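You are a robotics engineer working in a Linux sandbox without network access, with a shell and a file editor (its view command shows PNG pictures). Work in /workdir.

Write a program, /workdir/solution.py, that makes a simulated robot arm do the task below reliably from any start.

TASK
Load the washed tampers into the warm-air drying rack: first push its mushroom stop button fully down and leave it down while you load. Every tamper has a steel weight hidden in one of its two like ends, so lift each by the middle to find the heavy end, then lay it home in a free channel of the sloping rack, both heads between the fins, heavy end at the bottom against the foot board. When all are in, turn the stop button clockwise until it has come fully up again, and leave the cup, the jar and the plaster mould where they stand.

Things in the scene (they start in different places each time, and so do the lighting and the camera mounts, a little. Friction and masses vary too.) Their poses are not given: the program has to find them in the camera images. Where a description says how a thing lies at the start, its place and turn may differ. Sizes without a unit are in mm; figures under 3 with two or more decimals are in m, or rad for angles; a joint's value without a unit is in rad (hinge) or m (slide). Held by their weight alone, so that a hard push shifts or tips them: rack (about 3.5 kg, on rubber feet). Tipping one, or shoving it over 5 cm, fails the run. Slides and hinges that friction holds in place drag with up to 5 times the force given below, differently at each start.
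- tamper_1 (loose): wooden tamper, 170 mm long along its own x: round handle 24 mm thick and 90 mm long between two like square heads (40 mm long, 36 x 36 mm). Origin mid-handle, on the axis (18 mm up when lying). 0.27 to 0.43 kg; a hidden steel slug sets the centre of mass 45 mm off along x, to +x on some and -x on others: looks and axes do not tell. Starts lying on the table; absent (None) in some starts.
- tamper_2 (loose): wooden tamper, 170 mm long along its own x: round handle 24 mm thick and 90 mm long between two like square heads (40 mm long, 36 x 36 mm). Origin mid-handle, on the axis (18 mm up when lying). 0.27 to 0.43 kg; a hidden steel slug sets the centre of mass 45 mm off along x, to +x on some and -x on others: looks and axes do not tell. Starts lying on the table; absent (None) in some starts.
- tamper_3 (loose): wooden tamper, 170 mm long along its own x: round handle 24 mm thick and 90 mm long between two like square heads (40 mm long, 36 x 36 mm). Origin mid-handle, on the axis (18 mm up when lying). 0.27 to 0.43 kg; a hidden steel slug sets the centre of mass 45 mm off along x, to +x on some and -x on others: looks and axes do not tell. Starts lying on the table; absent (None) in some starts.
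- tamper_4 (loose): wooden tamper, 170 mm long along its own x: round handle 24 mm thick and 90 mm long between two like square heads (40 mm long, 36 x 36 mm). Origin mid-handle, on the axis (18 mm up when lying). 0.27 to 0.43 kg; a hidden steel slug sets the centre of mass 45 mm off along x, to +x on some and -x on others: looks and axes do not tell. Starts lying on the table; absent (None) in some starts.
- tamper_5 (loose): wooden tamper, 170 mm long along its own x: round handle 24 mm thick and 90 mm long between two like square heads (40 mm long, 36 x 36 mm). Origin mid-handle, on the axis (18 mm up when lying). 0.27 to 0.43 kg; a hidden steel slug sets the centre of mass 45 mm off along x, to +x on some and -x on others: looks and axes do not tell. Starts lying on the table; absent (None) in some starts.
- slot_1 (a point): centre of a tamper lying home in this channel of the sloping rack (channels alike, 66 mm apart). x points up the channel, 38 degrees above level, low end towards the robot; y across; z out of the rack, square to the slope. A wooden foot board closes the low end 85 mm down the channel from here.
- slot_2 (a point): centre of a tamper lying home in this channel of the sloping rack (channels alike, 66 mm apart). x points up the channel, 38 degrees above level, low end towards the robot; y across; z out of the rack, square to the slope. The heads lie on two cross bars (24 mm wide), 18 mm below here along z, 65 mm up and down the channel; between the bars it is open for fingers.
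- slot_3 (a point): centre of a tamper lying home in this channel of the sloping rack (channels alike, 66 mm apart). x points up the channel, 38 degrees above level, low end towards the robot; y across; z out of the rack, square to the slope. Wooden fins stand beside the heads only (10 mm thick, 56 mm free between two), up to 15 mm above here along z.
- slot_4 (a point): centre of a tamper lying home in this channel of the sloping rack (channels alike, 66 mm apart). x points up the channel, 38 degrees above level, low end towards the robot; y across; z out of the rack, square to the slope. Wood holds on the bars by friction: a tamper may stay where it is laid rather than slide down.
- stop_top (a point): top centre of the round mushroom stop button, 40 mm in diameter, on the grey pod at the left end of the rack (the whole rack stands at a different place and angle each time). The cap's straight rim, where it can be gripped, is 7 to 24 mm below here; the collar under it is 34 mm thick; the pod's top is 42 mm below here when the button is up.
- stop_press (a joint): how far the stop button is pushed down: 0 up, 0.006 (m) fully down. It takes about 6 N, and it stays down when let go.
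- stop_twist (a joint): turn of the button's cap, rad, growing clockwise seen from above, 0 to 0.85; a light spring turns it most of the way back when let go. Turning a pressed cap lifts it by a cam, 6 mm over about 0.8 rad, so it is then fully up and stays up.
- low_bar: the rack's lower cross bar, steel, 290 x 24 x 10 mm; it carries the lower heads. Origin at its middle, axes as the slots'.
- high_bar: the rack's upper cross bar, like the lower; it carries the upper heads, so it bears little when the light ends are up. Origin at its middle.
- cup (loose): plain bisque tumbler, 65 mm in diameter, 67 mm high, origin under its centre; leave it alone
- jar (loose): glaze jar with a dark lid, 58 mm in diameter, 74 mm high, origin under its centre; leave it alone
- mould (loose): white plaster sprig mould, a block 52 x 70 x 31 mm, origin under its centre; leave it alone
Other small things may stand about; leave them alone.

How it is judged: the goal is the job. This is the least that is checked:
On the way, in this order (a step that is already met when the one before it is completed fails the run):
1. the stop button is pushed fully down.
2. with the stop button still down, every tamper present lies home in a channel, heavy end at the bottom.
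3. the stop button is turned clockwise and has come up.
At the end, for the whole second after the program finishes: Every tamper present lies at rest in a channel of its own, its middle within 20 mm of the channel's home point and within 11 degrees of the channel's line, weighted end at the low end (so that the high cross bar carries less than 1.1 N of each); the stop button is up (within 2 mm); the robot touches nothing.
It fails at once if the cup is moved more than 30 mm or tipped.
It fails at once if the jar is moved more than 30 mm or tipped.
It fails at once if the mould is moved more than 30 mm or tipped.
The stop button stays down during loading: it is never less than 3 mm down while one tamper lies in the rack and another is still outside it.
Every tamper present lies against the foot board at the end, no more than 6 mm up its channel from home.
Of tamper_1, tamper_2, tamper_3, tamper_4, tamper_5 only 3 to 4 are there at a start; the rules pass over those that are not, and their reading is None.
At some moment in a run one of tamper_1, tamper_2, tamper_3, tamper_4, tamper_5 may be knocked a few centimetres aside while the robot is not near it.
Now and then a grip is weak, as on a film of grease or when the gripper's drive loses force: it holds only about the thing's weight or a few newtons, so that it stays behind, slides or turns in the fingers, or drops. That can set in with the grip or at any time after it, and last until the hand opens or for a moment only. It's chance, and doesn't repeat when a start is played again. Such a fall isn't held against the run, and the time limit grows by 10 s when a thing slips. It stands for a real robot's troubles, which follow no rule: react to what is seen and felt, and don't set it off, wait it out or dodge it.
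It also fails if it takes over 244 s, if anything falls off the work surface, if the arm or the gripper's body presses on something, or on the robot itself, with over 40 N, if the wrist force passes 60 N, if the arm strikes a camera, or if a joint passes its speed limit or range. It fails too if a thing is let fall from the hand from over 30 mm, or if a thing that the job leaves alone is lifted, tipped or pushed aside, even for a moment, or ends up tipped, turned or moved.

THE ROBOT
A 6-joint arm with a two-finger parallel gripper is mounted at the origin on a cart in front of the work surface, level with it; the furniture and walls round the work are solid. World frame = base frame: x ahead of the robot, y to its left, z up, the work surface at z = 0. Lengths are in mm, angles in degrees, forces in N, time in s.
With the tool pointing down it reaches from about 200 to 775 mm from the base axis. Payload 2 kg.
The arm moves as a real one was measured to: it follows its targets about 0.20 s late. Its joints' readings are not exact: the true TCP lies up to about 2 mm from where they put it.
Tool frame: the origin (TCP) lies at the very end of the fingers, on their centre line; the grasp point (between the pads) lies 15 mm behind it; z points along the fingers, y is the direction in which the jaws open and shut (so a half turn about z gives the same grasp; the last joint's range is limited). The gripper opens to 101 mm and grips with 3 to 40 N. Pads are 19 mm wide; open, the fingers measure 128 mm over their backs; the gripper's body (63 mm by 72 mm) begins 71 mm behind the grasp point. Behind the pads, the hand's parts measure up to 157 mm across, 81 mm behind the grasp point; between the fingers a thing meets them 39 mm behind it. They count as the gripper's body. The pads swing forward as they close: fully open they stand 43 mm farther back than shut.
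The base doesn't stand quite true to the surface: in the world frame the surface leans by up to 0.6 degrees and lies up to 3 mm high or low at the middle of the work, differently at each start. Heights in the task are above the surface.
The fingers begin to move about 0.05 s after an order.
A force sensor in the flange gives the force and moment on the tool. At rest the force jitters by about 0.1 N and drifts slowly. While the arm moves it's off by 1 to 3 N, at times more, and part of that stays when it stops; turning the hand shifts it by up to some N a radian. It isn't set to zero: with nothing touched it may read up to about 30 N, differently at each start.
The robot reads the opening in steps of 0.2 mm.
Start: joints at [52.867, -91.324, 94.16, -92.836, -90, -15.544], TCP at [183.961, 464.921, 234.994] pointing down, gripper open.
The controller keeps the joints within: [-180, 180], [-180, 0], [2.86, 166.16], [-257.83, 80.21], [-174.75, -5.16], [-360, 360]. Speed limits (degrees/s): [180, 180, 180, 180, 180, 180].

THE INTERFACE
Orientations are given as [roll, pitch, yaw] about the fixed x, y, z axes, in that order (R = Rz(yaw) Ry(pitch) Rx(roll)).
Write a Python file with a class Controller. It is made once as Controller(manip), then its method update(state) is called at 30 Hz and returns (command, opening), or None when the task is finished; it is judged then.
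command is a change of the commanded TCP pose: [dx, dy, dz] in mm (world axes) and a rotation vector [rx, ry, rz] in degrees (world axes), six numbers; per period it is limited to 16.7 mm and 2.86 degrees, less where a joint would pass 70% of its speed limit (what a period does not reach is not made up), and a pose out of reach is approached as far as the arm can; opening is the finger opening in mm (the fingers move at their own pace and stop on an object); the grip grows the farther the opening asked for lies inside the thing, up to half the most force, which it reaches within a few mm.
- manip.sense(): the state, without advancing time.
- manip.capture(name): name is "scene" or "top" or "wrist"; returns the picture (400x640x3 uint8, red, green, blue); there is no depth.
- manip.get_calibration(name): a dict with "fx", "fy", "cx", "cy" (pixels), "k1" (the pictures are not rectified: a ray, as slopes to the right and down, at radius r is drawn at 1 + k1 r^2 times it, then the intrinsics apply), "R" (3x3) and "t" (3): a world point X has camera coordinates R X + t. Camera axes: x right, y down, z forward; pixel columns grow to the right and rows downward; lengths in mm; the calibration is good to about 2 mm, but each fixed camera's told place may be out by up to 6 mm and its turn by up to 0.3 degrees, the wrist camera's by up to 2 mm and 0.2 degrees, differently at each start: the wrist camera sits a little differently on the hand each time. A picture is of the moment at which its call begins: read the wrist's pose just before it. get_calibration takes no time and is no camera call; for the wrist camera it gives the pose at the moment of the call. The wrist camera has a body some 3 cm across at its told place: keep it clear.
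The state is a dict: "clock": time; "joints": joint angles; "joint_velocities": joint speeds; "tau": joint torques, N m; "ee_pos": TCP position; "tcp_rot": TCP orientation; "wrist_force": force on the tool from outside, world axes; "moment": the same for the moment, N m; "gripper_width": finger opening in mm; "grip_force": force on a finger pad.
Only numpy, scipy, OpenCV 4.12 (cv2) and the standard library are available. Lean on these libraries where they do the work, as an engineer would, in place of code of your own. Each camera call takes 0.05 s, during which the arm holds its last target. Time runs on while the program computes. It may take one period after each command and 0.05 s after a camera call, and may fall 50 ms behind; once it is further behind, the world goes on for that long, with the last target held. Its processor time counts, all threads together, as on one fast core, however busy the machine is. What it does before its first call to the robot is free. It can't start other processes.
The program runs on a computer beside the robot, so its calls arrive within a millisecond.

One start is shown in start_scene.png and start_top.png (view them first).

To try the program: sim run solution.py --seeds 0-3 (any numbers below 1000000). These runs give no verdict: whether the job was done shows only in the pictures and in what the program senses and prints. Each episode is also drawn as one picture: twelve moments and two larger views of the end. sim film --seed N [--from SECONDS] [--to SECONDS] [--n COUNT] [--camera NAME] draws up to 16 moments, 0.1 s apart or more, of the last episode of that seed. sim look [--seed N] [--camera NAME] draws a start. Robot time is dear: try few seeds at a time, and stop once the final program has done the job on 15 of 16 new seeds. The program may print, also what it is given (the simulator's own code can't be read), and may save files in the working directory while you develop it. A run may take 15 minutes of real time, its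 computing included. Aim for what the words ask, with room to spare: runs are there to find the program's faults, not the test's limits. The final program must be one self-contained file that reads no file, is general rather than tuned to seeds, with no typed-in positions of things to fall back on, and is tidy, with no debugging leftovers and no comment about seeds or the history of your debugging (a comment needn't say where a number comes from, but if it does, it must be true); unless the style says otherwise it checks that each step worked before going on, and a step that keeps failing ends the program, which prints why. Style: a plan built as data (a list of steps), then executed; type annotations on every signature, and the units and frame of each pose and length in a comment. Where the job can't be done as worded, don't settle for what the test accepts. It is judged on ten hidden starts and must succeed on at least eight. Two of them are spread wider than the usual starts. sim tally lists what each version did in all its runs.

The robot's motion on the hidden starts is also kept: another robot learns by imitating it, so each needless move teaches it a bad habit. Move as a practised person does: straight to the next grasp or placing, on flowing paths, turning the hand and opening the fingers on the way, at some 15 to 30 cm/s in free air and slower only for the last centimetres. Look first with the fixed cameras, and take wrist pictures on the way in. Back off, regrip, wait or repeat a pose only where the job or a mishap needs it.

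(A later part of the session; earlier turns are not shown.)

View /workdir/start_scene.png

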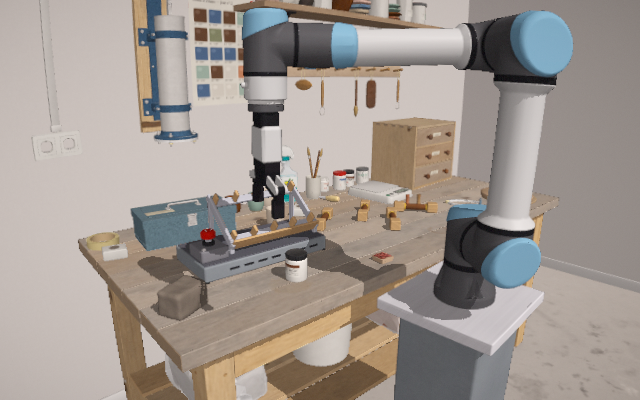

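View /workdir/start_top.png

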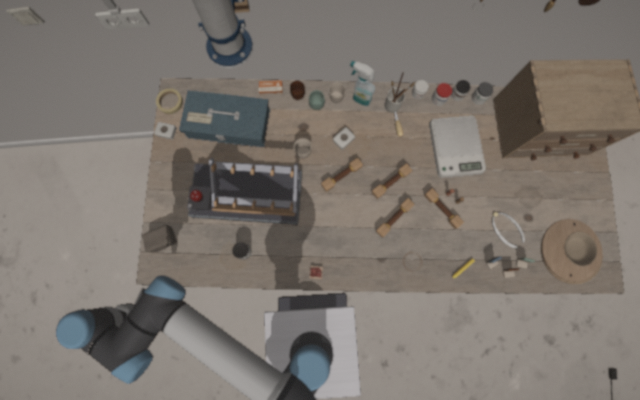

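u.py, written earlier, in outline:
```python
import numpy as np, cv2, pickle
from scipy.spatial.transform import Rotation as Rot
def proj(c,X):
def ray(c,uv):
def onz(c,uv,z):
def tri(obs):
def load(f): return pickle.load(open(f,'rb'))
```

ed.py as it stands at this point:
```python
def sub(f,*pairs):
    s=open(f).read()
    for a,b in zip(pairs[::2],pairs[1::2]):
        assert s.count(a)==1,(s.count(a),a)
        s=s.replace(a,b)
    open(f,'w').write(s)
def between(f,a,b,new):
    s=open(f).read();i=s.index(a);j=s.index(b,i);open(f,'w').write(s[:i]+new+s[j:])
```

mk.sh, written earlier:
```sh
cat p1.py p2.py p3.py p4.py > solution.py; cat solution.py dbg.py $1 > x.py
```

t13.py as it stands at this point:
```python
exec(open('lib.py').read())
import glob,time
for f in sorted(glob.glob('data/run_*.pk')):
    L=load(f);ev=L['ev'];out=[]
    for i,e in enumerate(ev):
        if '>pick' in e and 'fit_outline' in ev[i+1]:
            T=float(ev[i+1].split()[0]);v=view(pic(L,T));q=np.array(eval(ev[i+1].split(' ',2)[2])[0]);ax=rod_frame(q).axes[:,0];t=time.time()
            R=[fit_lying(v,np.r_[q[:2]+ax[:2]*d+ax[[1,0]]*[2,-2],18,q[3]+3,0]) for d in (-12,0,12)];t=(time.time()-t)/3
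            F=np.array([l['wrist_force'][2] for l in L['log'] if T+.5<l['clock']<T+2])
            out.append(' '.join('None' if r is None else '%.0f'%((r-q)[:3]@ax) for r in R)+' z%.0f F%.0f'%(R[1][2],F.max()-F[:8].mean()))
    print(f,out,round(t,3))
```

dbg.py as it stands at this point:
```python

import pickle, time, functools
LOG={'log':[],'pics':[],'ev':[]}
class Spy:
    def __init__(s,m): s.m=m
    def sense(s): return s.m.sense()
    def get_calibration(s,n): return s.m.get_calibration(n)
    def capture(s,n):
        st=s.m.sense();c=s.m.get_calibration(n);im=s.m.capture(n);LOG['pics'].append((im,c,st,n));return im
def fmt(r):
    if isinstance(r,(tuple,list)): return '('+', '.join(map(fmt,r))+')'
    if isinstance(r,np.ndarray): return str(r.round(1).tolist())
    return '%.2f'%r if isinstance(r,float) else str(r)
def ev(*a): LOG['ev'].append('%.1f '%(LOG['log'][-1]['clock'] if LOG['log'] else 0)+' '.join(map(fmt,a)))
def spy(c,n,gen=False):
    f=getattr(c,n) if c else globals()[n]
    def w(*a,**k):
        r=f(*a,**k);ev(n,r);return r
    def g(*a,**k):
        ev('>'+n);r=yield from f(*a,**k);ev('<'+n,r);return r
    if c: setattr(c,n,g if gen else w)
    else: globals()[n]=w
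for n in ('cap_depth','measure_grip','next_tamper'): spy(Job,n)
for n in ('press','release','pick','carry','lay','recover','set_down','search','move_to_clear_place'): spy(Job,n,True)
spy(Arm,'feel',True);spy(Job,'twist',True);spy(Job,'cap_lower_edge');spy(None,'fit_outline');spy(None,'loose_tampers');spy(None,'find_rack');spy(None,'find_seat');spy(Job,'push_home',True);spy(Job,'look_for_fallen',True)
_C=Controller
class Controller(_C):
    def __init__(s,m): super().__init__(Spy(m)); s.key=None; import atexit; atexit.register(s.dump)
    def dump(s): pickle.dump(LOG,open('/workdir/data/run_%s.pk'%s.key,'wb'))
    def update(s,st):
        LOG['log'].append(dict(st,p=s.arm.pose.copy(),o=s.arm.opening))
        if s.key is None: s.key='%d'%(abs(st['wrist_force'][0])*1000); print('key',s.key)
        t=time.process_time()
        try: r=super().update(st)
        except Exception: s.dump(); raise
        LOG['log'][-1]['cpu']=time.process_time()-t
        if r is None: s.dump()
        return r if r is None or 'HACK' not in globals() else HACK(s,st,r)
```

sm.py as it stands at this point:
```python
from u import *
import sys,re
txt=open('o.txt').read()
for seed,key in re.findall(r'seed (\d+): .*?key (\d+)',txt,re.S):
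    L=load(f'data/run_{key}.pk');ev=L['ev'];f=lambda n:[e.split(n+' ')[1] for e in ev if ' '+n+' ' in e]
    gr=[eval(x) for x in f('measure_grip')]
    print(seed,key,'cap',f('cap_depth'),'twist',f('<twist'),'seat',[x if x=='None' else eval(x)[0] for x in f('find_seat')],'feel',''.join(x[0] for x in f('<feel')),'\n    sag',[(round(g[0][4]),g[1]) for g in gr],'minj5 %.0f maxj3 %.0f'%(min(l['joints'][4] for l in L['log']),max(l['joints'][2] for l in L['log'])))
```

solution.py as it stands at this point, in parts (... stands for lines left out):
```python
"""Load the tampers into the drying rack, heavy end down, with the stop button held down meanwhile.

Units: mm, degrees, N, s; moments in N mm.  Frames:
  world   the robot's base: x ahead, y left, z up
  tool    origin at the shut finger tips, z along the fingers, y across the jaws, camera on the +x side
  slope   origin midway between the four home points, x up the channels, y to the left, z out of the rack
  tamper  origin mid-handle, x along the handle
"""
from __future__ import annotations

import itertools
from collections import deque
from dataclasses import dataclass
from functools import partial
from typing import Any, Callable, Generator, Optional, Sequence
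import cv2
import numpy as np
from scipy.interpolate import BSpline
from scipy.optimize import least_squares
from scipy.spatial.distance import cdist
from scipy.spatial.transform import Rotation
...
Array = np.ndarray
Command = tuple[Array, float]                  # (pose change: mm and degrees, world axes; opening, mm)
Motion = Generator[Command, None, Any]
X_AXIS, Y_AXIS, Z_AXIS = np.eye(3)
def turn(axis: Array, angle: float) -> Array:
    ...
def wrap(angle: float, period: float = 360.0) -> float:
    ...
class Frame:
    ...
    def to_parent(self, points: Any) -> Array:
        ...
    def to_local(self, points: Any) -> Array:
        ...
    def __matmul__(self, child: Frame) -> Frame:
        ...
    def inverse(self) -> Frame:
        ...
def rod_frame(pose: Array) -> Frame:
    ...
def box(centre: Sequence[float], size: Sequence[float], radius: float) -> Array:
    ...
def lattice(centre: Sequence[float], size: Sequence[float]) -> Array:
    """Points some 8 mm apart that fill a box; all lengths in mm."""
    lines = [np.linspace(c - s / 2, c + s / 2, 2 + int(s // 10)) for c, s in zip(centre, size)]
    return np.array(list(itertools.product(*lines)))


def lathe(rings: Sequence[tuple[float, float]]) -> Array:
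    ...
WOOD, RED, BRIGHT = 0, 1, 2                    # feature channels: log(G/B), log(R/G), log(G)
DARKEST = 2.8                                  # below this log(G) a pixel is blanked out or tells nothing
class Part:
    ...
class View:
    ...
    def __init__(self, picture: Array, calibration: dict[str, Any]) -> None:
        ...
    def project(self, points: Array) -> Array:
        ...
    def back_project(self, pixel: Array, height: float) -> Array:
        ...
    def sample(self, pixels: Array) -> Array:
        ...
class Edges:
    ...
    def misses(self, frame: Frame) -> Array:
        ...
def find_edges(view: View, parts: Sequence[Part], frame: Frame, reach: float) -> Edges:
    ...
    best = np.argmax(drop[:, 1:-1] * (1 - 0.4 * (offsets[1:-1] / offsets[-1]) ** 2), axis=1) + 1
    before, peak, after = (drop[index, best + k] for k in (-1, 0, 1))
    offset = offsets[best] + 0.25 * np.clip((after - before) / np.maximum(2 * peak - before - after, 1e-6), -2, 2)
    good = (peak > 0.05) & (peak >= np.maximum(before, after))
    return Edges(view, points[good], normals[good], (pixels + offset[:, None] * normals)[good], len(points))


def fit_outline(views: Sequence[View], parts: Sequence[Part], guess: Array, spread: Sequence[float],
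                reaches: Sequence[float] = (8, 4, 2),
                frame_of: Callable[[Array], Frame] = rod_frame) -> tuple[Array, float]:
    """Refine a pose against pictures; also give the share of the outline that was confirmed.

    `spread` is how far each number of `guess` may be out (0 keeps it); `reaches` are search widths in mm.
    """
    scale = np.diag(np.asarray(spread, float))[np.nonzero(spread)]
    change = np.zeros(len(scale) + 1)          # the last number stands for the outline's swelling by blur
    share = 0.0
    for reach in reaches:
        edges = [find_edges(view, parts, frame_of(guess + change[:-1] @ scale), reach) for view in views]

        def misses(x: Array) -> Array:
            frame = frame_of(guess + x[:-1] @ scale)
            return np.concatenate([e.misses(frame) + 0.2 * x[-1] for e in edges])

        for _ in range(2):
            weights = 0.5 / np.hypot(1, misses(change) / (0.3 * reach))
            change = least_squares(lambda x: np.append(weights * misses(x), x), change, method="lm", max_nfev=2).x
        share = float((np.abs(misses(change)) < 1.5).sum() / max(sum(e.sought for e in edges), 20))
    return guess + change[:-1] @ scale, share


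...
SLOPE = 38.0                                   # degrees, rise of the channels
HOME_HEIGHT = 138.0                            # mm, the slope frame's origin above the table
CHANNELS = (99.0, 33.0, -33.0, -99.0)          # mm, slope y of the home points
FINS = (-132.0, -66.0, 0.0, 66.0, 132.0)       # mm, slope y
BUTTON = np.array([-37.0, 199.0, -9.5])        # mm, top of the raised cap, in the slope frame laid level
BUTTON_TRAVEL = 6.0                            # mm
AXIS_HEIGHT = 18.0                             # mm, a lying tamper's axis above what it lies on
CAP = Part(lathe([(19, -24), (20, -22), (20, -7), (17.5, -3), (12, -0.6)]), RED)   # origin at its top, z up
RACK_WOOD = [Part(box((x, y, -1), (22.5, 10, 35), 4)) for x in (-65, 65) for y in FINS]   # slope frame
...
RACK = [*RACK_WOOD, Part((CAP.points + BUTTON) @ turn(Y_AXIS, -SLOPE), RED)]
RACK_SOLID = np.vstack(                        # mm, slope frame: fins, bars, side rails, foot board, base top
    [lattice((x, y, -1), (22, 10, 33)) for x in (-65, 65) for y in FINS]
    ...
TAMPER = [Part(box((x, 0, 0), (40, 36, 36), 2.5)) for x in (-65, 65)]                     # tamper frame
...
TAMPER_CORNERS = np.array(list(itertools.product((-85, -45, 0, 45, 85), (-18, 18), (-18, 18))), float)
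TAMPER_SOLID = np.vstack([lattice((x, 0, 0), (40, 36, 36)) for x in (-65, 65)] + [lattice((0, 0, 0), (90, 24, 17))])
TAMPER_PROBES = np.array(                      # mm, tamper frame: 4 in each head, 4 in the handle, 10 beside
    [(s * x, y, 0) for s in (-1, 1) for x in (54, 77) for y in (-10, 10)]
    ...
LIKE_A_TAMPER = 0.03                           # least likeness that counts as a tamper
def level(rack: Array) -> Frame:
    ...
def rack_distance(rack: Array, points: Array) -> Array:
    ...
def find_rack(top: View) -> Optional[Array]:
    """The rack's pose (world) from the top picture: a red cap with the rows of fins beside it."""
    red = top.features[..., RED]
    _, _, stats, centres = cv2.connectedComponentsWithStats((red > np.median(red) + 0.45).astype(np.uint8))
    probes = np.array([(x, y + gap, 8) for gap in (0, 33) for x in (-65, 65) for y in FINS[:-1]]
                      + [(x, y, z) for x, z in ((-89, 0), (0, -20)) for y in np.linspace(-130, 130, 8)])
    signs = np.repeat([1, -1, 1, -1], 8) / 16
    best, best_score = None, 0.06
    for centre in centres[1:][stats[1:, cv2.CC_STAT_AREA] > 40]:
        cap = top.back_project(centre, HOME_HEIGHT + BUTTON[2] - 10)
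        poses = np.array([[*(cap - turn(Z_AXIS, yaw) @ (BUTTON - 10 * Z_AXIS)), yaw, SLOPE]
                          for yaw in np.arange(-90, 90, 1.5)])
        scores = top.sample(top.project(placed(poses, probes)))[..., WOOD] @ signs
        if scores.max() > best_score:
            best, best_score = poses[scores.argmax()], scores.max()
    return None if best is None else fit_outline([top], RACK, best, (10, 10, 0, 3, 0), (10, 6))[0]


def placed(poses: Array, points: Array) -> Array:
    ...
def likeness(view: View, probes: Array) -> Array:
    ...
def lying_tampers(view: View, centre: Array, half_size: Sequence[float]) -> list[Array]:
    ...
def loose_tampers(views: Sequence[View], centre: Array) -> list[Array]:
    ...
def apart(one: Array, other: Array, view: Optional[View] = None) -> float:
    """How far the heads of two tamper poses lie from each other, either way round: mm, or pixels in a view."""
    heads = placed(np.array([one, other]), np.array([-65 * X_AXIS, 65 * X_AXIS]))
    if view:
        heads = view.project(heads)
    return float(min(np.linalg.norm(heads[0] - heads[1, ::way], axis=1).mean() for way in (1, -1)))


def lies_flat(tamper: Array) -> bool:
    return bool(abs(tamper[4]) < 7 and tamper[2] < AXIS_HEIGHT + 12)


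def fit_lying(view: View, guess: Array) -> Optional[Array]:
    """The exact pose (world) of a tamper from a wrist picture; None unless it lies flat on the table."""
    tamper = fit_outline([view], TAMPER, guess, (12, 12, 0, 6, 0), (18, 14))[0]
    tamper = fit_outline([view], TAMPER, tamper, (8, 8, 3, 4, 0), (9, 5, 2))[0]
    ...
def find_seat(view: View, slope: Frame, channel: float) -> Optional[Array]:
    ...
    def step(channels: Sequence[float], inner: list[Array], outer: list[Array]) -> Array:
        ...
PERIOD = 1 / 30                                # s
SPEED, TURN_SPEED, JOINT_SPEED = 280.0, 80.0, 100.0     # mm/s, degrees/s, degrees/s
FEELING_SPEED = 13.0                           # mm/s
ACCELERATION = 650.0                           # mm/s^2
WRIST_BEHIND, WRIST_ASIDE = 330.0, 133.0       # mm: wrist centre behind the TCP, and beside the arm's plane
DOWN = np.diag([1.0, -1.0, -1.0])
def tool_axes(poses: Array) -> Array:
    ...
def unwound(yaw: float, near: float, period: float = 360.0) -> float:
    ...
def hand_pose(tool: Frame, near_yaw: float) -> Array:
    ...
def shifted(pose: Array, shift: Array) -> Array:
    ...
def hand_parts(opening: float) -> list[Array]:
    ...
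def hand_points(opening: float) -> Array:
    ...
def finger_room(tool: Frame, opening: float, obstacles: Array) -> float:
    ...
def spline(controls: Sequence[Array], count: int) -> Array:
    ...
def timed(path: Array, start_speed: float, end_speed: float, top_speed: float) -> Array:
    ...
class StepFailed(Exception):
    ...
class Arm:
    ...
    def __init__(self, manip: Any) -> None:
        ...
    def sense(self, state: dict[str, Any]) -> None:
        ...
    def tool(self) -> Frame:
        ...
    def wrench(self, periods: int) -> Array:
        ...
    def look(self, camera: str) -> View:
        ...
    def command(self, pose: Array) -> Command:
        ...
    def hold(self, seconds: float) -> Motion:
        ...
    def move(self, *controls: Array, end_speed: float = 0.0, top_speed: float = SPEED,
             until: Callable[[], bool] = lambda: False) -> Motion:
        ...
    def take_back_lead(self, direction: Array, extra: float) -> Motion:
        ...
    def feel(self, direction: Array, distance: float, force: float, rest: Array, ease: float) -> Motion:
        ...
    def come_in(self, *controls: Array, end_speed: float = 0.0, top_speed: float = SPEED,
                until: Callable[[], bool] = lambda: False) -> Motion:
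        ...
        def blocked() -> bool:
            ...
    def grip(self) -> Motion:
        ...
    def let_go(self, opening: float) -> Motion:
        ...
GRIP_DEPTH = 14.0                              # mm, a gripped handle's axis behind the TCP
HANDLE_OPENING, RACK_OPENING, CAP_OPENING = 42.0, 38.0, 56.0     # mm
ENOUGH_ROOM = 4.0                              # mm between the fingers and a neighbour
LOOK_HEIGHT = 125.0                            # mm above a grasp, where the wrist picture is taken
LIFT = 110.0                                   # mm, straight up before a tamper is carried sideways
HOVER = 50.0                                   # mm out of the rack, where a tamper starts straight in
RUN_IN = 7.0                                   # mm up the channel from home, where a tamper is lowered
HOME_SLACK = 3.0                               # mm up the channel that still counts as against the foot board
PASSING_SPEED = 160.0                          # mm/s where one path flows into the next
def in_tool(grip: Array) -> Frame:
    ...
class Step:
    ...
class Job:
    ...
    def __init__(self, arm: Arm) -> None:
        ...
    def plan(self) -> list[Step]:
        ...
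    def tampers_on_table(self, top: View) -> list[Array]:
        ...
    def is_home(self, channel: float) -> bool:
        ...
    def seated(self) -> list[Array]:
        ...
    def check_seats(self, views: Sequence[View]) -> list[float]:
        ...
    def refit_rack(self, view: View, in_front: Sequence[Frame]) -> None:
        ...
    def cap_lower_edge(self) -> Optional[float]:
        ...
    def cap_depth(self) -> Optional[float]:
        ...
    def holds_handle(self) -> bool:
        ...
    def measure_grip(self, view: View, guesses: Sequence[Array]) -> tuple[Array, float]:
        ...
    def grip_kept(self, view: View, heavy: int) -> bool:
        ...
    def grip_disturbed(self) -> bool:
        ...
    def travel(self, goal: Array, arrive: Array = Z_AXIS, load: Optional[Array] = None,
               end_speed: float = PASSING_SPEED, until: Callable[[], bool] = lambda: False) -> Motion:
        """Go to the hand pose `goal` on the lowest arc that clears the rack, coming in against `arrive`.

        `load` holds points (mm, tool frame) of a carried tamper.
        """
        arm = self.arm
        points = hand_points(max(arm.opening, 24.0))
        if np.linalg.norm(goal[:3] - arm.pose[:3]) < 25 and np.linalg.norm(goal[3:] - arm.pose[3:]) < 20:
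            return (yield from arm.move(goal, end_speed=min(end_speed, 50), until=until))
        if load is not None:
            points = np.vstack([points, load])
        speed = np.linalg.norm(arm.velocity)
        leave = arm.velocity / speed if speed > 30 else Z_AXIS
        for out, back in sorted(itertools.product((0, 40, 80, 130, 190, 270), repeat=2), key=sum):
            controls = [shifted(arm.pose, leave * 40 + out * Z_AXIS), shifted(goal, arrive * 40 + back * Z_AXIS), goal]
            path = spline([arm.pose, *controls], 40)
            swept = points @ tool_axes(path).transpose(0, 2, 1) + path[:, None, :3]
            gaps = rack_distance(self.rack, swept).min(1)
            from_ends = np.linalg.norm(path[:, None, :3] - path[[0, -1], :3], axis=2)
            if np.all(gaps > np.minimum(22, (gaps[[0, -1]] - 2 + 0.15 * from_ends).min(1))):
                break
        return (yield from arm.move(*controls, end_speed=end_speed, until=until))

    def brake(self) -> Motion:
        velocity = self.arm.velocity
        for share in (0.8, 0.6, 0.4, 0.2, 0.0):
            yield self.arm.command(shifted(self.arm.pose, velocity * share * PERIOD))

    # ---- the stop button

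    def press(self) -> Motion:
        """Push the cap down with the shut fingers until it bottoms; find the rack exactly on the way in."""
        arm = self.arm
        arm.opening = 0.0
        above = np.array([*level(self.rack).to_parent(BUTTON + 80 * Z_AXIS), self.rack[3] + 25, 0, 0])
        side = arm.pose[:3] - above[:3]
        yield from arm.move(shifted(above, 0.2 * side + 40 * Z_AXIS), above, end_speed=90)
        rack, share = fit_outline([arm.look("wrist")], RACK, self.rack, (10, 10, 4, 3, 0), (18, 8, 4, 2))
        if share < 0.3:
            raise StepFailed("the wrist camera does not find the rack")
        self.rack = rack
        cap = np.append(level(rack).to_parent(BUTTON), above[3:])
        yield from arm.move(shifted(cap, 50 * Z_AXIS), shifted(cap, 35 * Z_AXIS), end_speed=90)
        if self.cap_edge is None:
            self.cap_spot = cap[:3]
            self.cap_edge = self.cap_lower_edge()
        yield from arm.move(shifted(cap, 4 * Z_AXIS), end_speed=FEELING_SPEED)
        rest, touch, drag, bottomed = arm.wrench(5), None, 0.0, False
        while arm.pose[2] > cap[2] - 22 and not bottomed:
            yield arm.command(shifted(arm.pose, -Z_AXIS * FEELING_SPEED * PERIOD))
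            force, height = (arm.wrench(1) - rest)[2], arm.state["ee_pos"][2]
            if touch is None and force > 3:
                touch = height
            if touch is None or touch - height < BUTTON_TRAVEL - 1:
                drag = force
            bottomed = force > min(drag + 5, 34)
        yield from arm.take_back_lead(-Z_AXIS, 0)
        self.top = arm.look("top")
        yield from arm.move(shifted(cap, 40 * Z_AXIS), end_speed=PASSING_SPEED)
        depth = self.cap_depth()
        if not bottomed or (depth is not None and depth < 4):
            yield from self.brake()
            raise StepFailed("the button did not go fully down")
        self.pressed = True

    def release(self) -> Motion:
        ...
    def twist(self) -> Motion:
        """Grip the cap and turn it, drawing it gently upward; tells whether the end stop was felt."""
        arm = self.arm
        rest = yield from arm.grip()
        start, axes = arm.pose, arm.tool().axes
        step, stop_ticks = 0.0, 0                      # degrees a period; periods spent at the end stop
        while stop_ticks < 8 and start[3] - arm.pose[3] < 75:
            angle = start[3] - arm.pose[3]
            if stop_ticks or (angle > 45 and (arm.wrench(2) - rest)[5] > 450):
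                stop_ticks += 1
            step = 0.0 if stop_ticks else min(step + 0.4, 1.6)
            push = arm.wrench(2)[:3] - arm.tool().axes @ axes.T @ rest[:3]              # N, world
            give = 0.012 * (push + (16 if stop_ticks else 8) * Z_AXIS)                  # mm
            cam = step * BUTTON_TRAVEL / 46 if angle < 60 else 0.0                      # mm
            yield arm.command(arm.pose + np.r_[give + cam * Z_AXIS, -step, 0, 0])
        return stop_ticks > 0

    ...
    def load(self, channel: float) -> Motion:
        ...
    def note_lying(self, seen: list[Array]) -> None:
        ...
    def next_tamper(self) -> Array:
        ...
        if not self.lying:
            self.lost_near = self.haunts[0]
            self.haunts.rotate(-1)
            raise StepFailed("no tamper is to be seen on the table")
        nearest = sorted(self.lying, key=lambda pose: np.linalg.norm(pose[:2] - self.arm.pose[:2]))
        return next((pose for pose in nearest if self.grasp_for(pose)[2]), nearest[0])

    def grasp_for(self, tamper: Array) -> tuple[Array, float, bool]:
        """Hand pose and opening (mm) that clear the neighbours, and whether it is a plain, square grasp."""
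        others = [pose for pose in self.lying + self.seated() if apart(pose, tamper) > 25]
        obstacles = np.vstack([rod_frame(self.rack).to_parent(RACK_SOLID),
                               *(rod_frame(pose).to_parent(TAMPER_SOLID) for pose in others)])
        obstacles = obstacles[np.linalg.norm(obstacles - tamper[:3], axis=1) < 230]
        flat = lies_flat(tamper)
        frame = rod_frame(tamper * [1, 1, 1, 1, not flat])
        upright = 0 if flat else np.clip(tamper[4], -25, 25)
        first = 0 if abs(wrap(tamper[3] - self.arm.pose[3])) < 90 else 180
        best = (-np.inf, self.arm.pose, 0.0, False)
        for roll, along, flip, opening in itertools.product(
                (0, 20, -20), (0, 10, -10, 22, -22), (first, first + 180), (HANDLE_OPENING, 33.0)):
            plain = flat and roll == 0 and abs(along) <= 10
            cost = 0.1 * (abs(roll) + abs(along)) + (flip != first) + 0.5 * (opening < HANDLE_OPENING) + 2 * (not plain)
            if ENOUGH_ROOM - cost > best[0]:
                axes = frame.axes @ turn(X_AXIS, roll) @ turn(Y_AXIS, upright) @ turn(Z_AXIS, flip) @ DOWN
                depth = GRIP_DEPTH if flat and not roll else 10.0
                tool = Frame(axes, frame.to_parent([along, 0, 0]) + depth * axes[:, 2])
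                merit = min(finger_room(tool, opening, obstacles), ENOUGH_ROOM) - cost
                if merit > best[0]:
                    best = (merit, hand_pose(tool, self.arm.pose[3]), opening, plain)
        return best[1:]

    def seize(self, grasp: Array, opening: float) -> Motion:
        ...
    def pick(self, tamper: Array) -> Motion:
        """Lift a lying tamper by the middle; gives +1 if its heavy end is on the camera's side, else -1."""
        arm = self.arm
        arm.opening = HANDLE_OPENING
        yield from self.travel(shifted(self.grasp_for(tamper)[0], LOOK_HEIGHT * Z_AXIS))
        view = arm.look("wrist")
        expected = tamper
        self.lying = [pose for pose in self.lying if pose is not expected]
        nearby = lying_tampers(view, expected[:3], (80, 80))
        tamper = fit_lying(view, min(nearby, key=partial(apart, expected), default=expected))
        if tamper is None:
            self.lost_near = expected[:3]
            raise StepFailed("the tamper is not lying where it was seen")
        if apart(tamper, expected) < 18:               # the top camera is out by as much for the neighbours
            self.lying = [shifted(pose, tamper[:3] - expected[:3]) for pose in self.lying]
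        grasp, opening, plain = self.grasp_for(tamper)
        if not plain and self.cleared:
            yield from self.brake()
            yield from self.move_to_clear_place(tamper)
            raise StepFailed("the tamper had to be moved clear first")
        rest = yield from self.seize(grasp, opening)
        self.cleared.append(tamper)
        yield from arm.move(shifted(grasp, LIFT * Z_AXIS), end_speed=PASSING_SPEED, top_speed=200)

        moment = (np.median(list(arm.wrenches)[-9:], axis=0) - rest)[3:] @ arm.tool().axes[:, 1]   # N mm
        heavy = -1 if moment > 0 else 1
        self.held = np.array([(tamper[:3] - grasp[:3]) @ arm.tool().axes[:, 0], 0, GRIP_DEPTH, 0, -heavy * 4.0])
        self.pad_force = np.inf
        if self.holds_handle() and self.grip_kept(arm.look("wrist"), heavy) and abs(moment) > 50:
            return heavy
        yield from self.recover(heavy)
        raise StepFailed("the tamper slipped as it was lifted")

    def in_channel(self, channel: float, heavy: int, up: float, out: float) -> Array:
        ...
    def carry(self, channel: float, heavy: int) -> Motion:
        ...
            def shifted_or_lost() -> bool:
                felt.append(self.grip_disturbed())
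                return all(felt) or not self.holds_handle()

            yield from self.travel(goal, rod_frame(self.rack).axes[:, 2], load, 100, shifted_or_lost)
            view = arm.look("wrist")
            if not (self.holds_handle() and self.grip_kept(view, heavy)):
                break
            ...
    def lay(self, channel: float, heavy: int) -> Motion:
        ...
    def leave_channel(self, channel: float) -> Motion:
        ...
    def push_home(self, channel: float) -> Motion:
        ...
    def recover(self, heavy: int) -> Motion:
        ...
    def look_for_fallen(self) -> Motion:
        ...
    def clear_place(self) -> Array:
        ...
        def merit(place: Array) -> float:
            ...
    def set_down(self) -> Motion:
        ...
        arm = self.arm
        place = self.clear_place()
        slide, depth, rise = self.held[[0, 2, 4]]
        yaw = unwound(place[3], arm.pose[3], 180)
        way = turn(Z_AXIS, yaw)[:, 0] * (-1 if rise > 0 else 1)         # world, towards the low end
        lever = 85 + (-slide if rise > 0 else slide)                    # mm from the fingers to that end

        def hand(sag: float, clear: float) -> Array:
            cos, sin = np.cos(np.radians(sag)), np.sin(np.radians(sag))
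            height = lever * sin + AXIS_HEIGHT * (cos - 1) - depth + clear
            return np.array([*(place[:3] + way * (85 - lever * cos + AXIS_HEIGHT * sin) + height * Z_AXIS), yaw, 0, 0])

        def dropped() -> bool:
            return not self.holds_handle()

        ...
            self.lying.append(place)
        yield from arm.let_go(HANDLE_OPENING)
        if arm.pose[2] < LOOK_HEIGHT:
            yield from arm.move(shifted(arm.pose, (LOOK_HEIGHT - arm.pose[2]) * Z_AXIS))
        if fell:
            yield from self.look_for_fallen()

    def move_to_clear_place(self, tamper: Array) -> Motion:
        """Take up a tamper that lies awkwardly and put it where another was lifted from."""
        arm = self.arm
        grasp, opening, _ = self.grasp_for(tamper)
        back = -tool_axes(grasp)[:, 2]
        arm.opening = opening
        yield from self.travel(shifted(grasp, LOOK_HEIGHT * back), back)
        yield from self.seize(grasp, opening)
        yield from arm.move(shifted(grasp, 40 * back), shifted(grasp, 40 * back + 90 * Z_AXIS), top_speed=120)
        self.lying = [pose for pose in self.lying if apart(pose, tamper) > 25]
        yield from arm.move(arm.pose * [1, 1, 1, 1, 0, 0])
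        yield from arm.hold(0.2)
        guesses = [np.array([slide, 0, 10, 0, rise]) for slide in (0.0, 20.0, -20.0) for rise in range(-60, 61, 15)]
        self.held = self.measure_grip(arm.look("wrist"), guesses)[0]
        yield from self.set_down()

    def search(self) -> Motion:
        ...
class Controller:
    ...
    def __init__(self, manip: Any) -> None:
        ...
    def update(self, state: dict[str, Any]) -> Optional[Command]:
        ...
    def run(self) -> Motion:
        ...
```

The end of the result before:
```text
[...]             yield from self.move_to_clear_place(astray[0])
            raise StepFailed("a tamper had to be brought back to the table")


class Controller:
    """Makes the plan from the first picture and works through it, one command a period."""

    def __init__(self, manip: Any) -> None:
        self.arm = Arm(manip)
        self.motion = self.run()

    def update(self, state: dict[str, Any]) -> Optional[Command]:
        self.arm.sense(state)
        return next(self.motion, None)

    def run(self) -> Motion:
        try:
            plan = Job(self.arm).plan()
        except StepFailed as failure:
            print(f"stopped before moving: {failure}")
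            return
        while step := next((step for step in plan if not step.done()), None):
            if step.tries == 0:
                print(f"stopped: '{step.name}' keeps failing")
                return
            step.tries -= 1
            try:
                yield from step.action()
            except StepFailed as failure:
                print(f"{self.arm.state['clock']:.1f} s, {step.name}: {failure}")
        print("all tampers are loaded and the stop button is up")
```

```bash
cd /workdir; cat >> p2.py <<'E'

def things_beside(view: View, tamper: Array) -> Array:
    """World points (mm) that fill whatever pale or grey things stand on the table by a lying tamper's handle."""
    along, across = np.meshgrid(np.arange(-120, 121, 3.0), np.arange(-120, 121, 3.0))
    spots = rod_frame(tamper).to_parent(np.dstack([along, across, np.full_like(along, -AXIS_HEIGHT)]))
    seen = view.sample(view.project(spots))
    lit = seen[..., BRIGHT] > 3.8
    warmth = seen[..., WOOD] + seen[..., RED]
    grey = lit & (warmth < np.median(warmth[lit]) - 0.08)
    grey = cv2.morphologyEx(grey.astype(np.uint8), cv2.MORPH_OPEN, np.ones((5, 5))) > 0
    footprint = spots[grey & (np.abs(along) < 45) & (np.abs(across) < 65)]
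    return np.vstack([footprint + height * Z_AXIS for height in (10, 22, 34)])

E
sh mk.sh; cat > t15.py <<'E'
exec(open('solution.py').read().replace("    footprint = spots[grey","    global G; G=(grey,warmth-np.median(warmth[lit]),view.project(spots))\n    footprint = spots[grey"))
from u import *
exec(open('lib.py').read().split('read())')[1])
import glob
I=[]
for f in sorted(glob.glob('data/run_*.pk')):
    L=load(f);ev=L['ev'];out=[]
    for i,e in enumerate(ev):
        if '>pick' in e and 'fit_outline' in ev[i+1]:
            p=pic(L,float(ev[i+1].split()[0]));v=view(p);q=np.array(eval(ev[i+1].split(' ',2)[2])[0]);q[4]=0;P=things_beside(v,q)
            im=cv2.remap(p[0][...,::-1],G[2].astype('float32'),None,1);im=cv2.resize(im,None,fx=3,fy=3);m=cv2.resize(G[0].astype('uint8'),None,fx=3,fy=3,interpolation=0)
            cv2.drawContours(im,cv2.findContours(m,0,1)[0],-1,(0,0,255),1);I.append(im);out.append(len(P) and round(np.abs(rod_frame(q).to_local(P)[:,1]).min()))
    print(f,out)
I+=[I[0]*0]*(-len(I)%8);cv2.imwrite('m2.png',np.vstack([np.hstack(I[k:k+8]) for k in range(0,len(I),8)]))
E
python3 t15.py
```

View /workdir/m2.png

```text
data/run_1061.pk [0, 0, 0, 0, 0, 0]
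data/run_1633.pk [0, 0, 0, 0]
data/run_2162.pk [0, 0, 0, 0]
data/run_218.pk [0, 0, 0, 0]
data/run_2683.pk [0, 0, 0, 0, 0]
data/run_308.pk [0, 0, 0, 0]
data/run_3648.pk [0, 0, 0, 0]
data/run_3865.pk [48, 0, 0]
data/run_3943.pk [0, 0, 0, 0]
data/run_4095.pk [0, 0, 0, 0]
data/run_6003.pk [0, 0, 0, 0]
data/run_9227.pk [0, 0, 0, 0]
```

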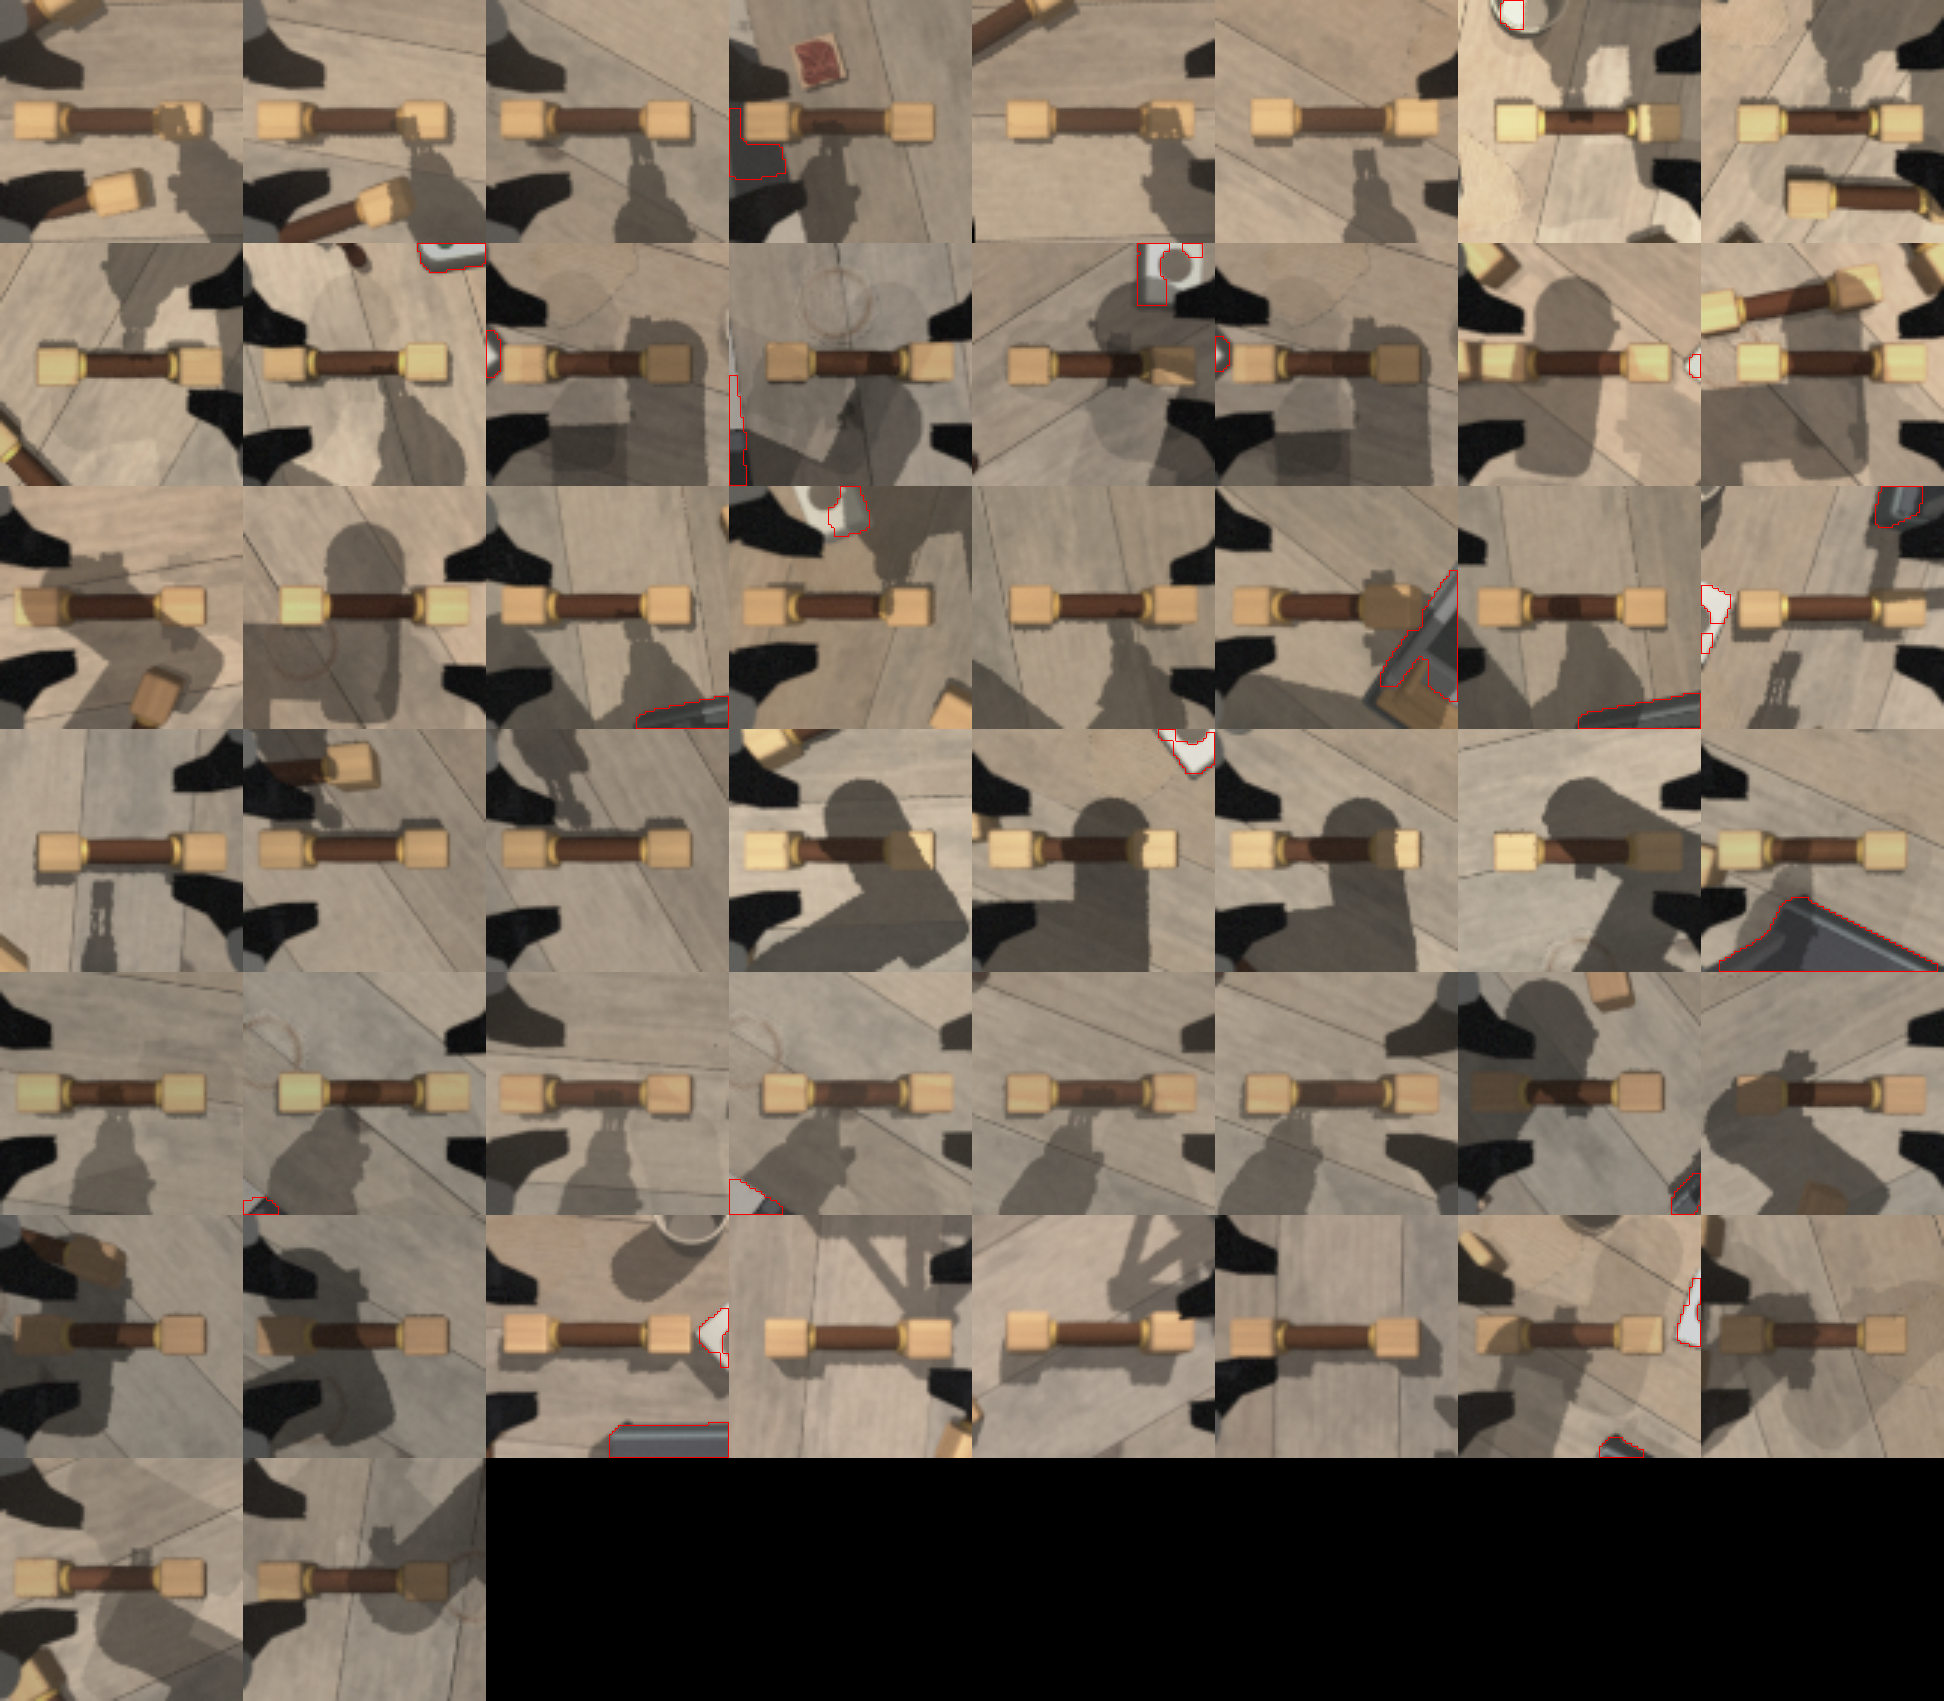

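```bash
cd /workdir; python3 - <<'E'
from ed import *
sub('p4.py','''    def grasp_for(self, tamper: Array) -> tuple[Array, float, bool]:
        """Hand pose and opening (mm) that clear the neighbours, and whether it is a plain, square grasp."""
''','''    def grasp_for(self, tamper: Array, view: Optional[View] = None) -> tuple[Array, float, bool]:
        """Hand pose and opening (mm) that clear the neighbours, and whether it is a plain, square grasp.

        With a wrist picture of a lying tamper, other things beside it are kept clear of too.
        """
''','''        obstacles = obstacles[np.linalg''','''        if view:
            obstacles = np.vstack([obstacles, things_beside(view, tamper)])
        obstacles = obstacles[np.linalg''','grasp, opening, plain = self.grasp_for(tamper)','grasp, opening, plain = self.grasp_for(tamper, view)',
'self.move_to_clear_place(tamper)','self.move_to_clear_place(tamper, view)','def move_to_clear_place(self, tamper: Array)','def move_to_clear_place(self, tamper: Array, view: Optional[View] = None)','grasp, opening, _ = self.grasp_for(tamper)','grasp, opening, _ = self.grasp_for(tamper, view)',
'"""Take up a tamper that lies awkwardly and put','"""Take up a tamper (pose, world) that lies awkwardly and put',
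'"""Lift a lying tamper by the middle; gives +1 if its heavy end is on the camera\'s side, else -1."""','"""Lift a tamper (pose, world) by the middle; gives +1 if the heavy end is on the camera\'s side, else -1."""',
'''        points = hand_points(max(arm.opening, 24.0))
        if np.linalg.norm(goal''','''        if np.linalg.norm(goal''','''        if load is not None:
            points =''','''        points = hand_points(max(arm.opening, 24.0))
        if load is not None:
            points =''','''    def brake(self) -> Motion:
''','''    def brake(self) -> Motion:
        """Run the commanded motion out smoothly."""
''','''        def hand(sag: float, clear: float) -> Array:
''','''        def hand(sag: float, clear: float) -> Array:
            """The hand pose with the tamper hanging `sag` degrees, its low end `clear` mm above the table."""
''','''        rest, touch, drag, bottomed = arm.wrench(5), None, 0.0, False
''','''        rest, bottomed = arm.wrench(5), False
        touch, drag = None, 0.0                        # world z (mm) of first contact; force (N) while it slides
''','''(arm.wrench(2) - rest)[5] > 450):
''','''(arm.wrench(2) - rest)[5] > 450):          # N mm
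''')
sub('p2.py','''    grey = lit &''','''    grey = lit &''','''def lies_flat(tamper: Array) -> bool:
''','''def lies_flat(tamper: Array) -> bool:
    """Whether a tamper pose (world) is that of one lying on the table."""
''')
sub('p1.py','''  tamper  origin mid-handle, x along the handle
''','''  tamper  origin mid-handle, x along the handle
The pose of a tamper or of the rack's slope frame is [x, y, z (mm), heading, rise (degrees)], see rod_frame.
''','Points some 8 mm apart','Points at most 10 mm apart')
sub('dbg.py',"_C=Controller","""_gk=Job.grip_kept
def gk(s,v,h):
    import sys
    m=sys._getframe(1).f_locals.get('moment')
    if m is not None: ev('moment',round(m))
    return _gk(s,v,h)
Job.grip_kept=gk
_C=Controller""")
sub('sm.py',"'twist',f('<twist')","'mom',f('moment')")
E
echo '{"1061":[">carry",2,1.6,0.35,45],"2683":[">carry",2,1.6,0.35,45]}' > cases.json; sh mk.sh hack.py; awk 'length>120{print FILENAME": "FNR}' solution.py; sim run x.py --seeds 1,10,100,101,102,103 | tee o.txt ; python3 sm.py
```

```text
seed 1: ran (64.97 s, 4.68 s of it while the program computed)
  peaks (forces smoothed over 0.04 s; joint_speed as a share of its limit): {'wrist_N': 28.9, 'joint_speed': 0.44}
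  printed:
    key 1061
    28.0 s, load channel 3: the tamper slipped on the way
    41.4 s, load channel 4: no tamper is to be seen on the table
    45.0 s, load channel 4: no tamper is to be seen on the table
    47.2 s, load channel 4: no tamper is to be seen on the table
    50.2 s, load channel 4: no tamper is to be seen on the table
    54.3 s, load channel 4: no tamper is to be seen on the table
    56.5 s, load channel 4: no tamper is to be seen on the table
    59.5 s, load channel 4: no tamper is to be seen on the table
    63.6 s, load channel 4: no tamper is to be seen on the table
    stopped: 'load channel 4' keeps failing
seed 10: ran (53.72 s, 0.98 s of it while the program computed)
  peaks (forces smoothed over 0.04 s; joint_speed as a share of its limit): {'wrist_N': 21.88, 'joint_speed': 0.47}
  printed:
    key 2683
    28.2 s, load channel 4: the tamper slipped on the way
    41.2 s, load channel 4: a tamper had to be brought back to the table
    all tampers are loaded and the stop button is up
seed 100: ran (51.72 s, 1.17 s of it while the program computed)
  peaks (forces smoothed over 0.04 s; joint_speed as a share of its limit): {'wrist_N': 39.39, 'joint_speed': 0.51}
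  printed:
    key 9285
    41.6 s, load channel 4: a tamper does not lie properly in its channel
    all tampers are loaded and the stop button is up
seed 101: ran (47.25 s)
  peaks (forces smoothed over 0.04 s; joint_speed as a share of its limit): {'wrist_N': 24.94, 'joint_speed': 0.52}
  printed:
    key 8325
    all tampers are loaded and the stop button is up
seed 102: ran (36.13 s)
  peaks (forces smoothed over 0.04 s; joint_speed as a share of its limit): {'wrist_N': 31.14, 'joint_speed': 0.49}
  printed:
    key 7921
    all tampers are loaded and the stop button is up
seed 103: ran (47.67 s, 0.05 s of it while the program computed)
  peaks (forces smoothed over 0.04 s; joint_speed as a share of its limit): {'wrist_N': 35.37, 'joint_speed': 0.52}
  printed:
    key 1896
    all tampers are loaded and the stop button is up
seed 1 drawn, picture: /workdir/pics/film_49_1.png
seed 10 drawn, picture: /workdir/pics/film_49_10.png
seed 100 drawn, picture: /workdir/pics/film_49_100.png
seed 101 drawn, picture: /workdir/pics/film_49_101.png
seed 102 drawn, picture: /workdir/pics/film_49_102.png
seed 103 drawn, picture: /workdir/pics/film_49_103.png
6 run
1 1061 cap ['7.38'] mom ['164', '162', '140', '-170'] seat [-1.5, -1.0, -0.5, -0.5, -0.5, 0.5, 0.5, 0.0, 0.0, -0.5, -0.5, -0.5, 0.0, -0.5, 0.0, -0.5, -0.5, 0.0, -0.5, -0.5, 0.0, -0.5, -0.5] feel TTTTTT 
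    sag [(3, 0.79), (21, 0.8), (21, 0.82), (3, 0.83), (3, 0.92), (1, 0.83), (-5, 0.92), (-4, 0.75)] minj5 -90 maxj3 131
10 2683 cap ['7.14', '-0.07'] mom ['-150', '-128', '169', '-133'] seat [0.5, 0.5, 0.0, -0.5, 0.0, 0.0, 0.5, -0.5] feel TTTTTTT 
    sag [(-6, 0.88), (-5, 0.42), (-7, 0.85), (-5, 0.69), (8, 0.85), (-34, 0.72), (-5, 0.81), (-4, 0.85)] minj5 -95 maxj3 128
100 9285 cap ['7.52', '-0.22'] mom ['165', '-162', '146', '-171'] seat [-1.0, 1.0, 0.5, -1.0, -1.0, -0.5, 'None', 1.0, 0.5, 0.0, -0.5, -0.5, -0.5, 0.0] feel TTTTTTTT 
    sag [(1, 0.83), (1, 0.87), (-6, 0.89), (-6, 0.72), (1, 0.81), (1, 0.85), (-5, 0.87), (-5, 0.71)] minj5 -101 maxj3 145
101 8325 cap ['7.85', '-0.20'] mom ['-144', '114', '-138', '-166'] seat [0.0, -1.0, -1.0, 0.5, 0.5, 0.0, 0.0, 0.0, 0.0, -0.5] feel TTTTTTTT 
    sag [(-5, 0.79), (-4, 0.71), (0, 0.83), (1, 0.79), (-4, 0.85), (-3, 0.67), (-5, 0.88), (-4, 0.62)] minj5 -100 maxj3 133
102 7921 cap ['7.91', '0.34'] mom ['167', '132', '140'] seat [-1.0, -0.5, 0.0, 0.0, -0.5, 0.5] feel TTTTTT 
    sag [(0, 0.77), (0, 0.77), (-2, 0.79), (-4, 0.77), (-2, 0.73), (-4, 0.83)] minj5 -96 maxj3 137
103 1896 cap ['7.68', '-0.75'] mom ['179', '-148', '120', '-168'] seat [-1.0, 0.5, 0.5, -0.5, -1.0, 0.0, 0.5, 0.5, 0.5, -0.5] feel TTTTTTTT 
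    sag [(5, 0.73), (6, 0.76), (-6, 0.92), (-6, 0.69), (-1, 0.79), (0, 0.75), (-10, 0.84), (-8, 0.82)] minj5 -93 maxj3 135
```

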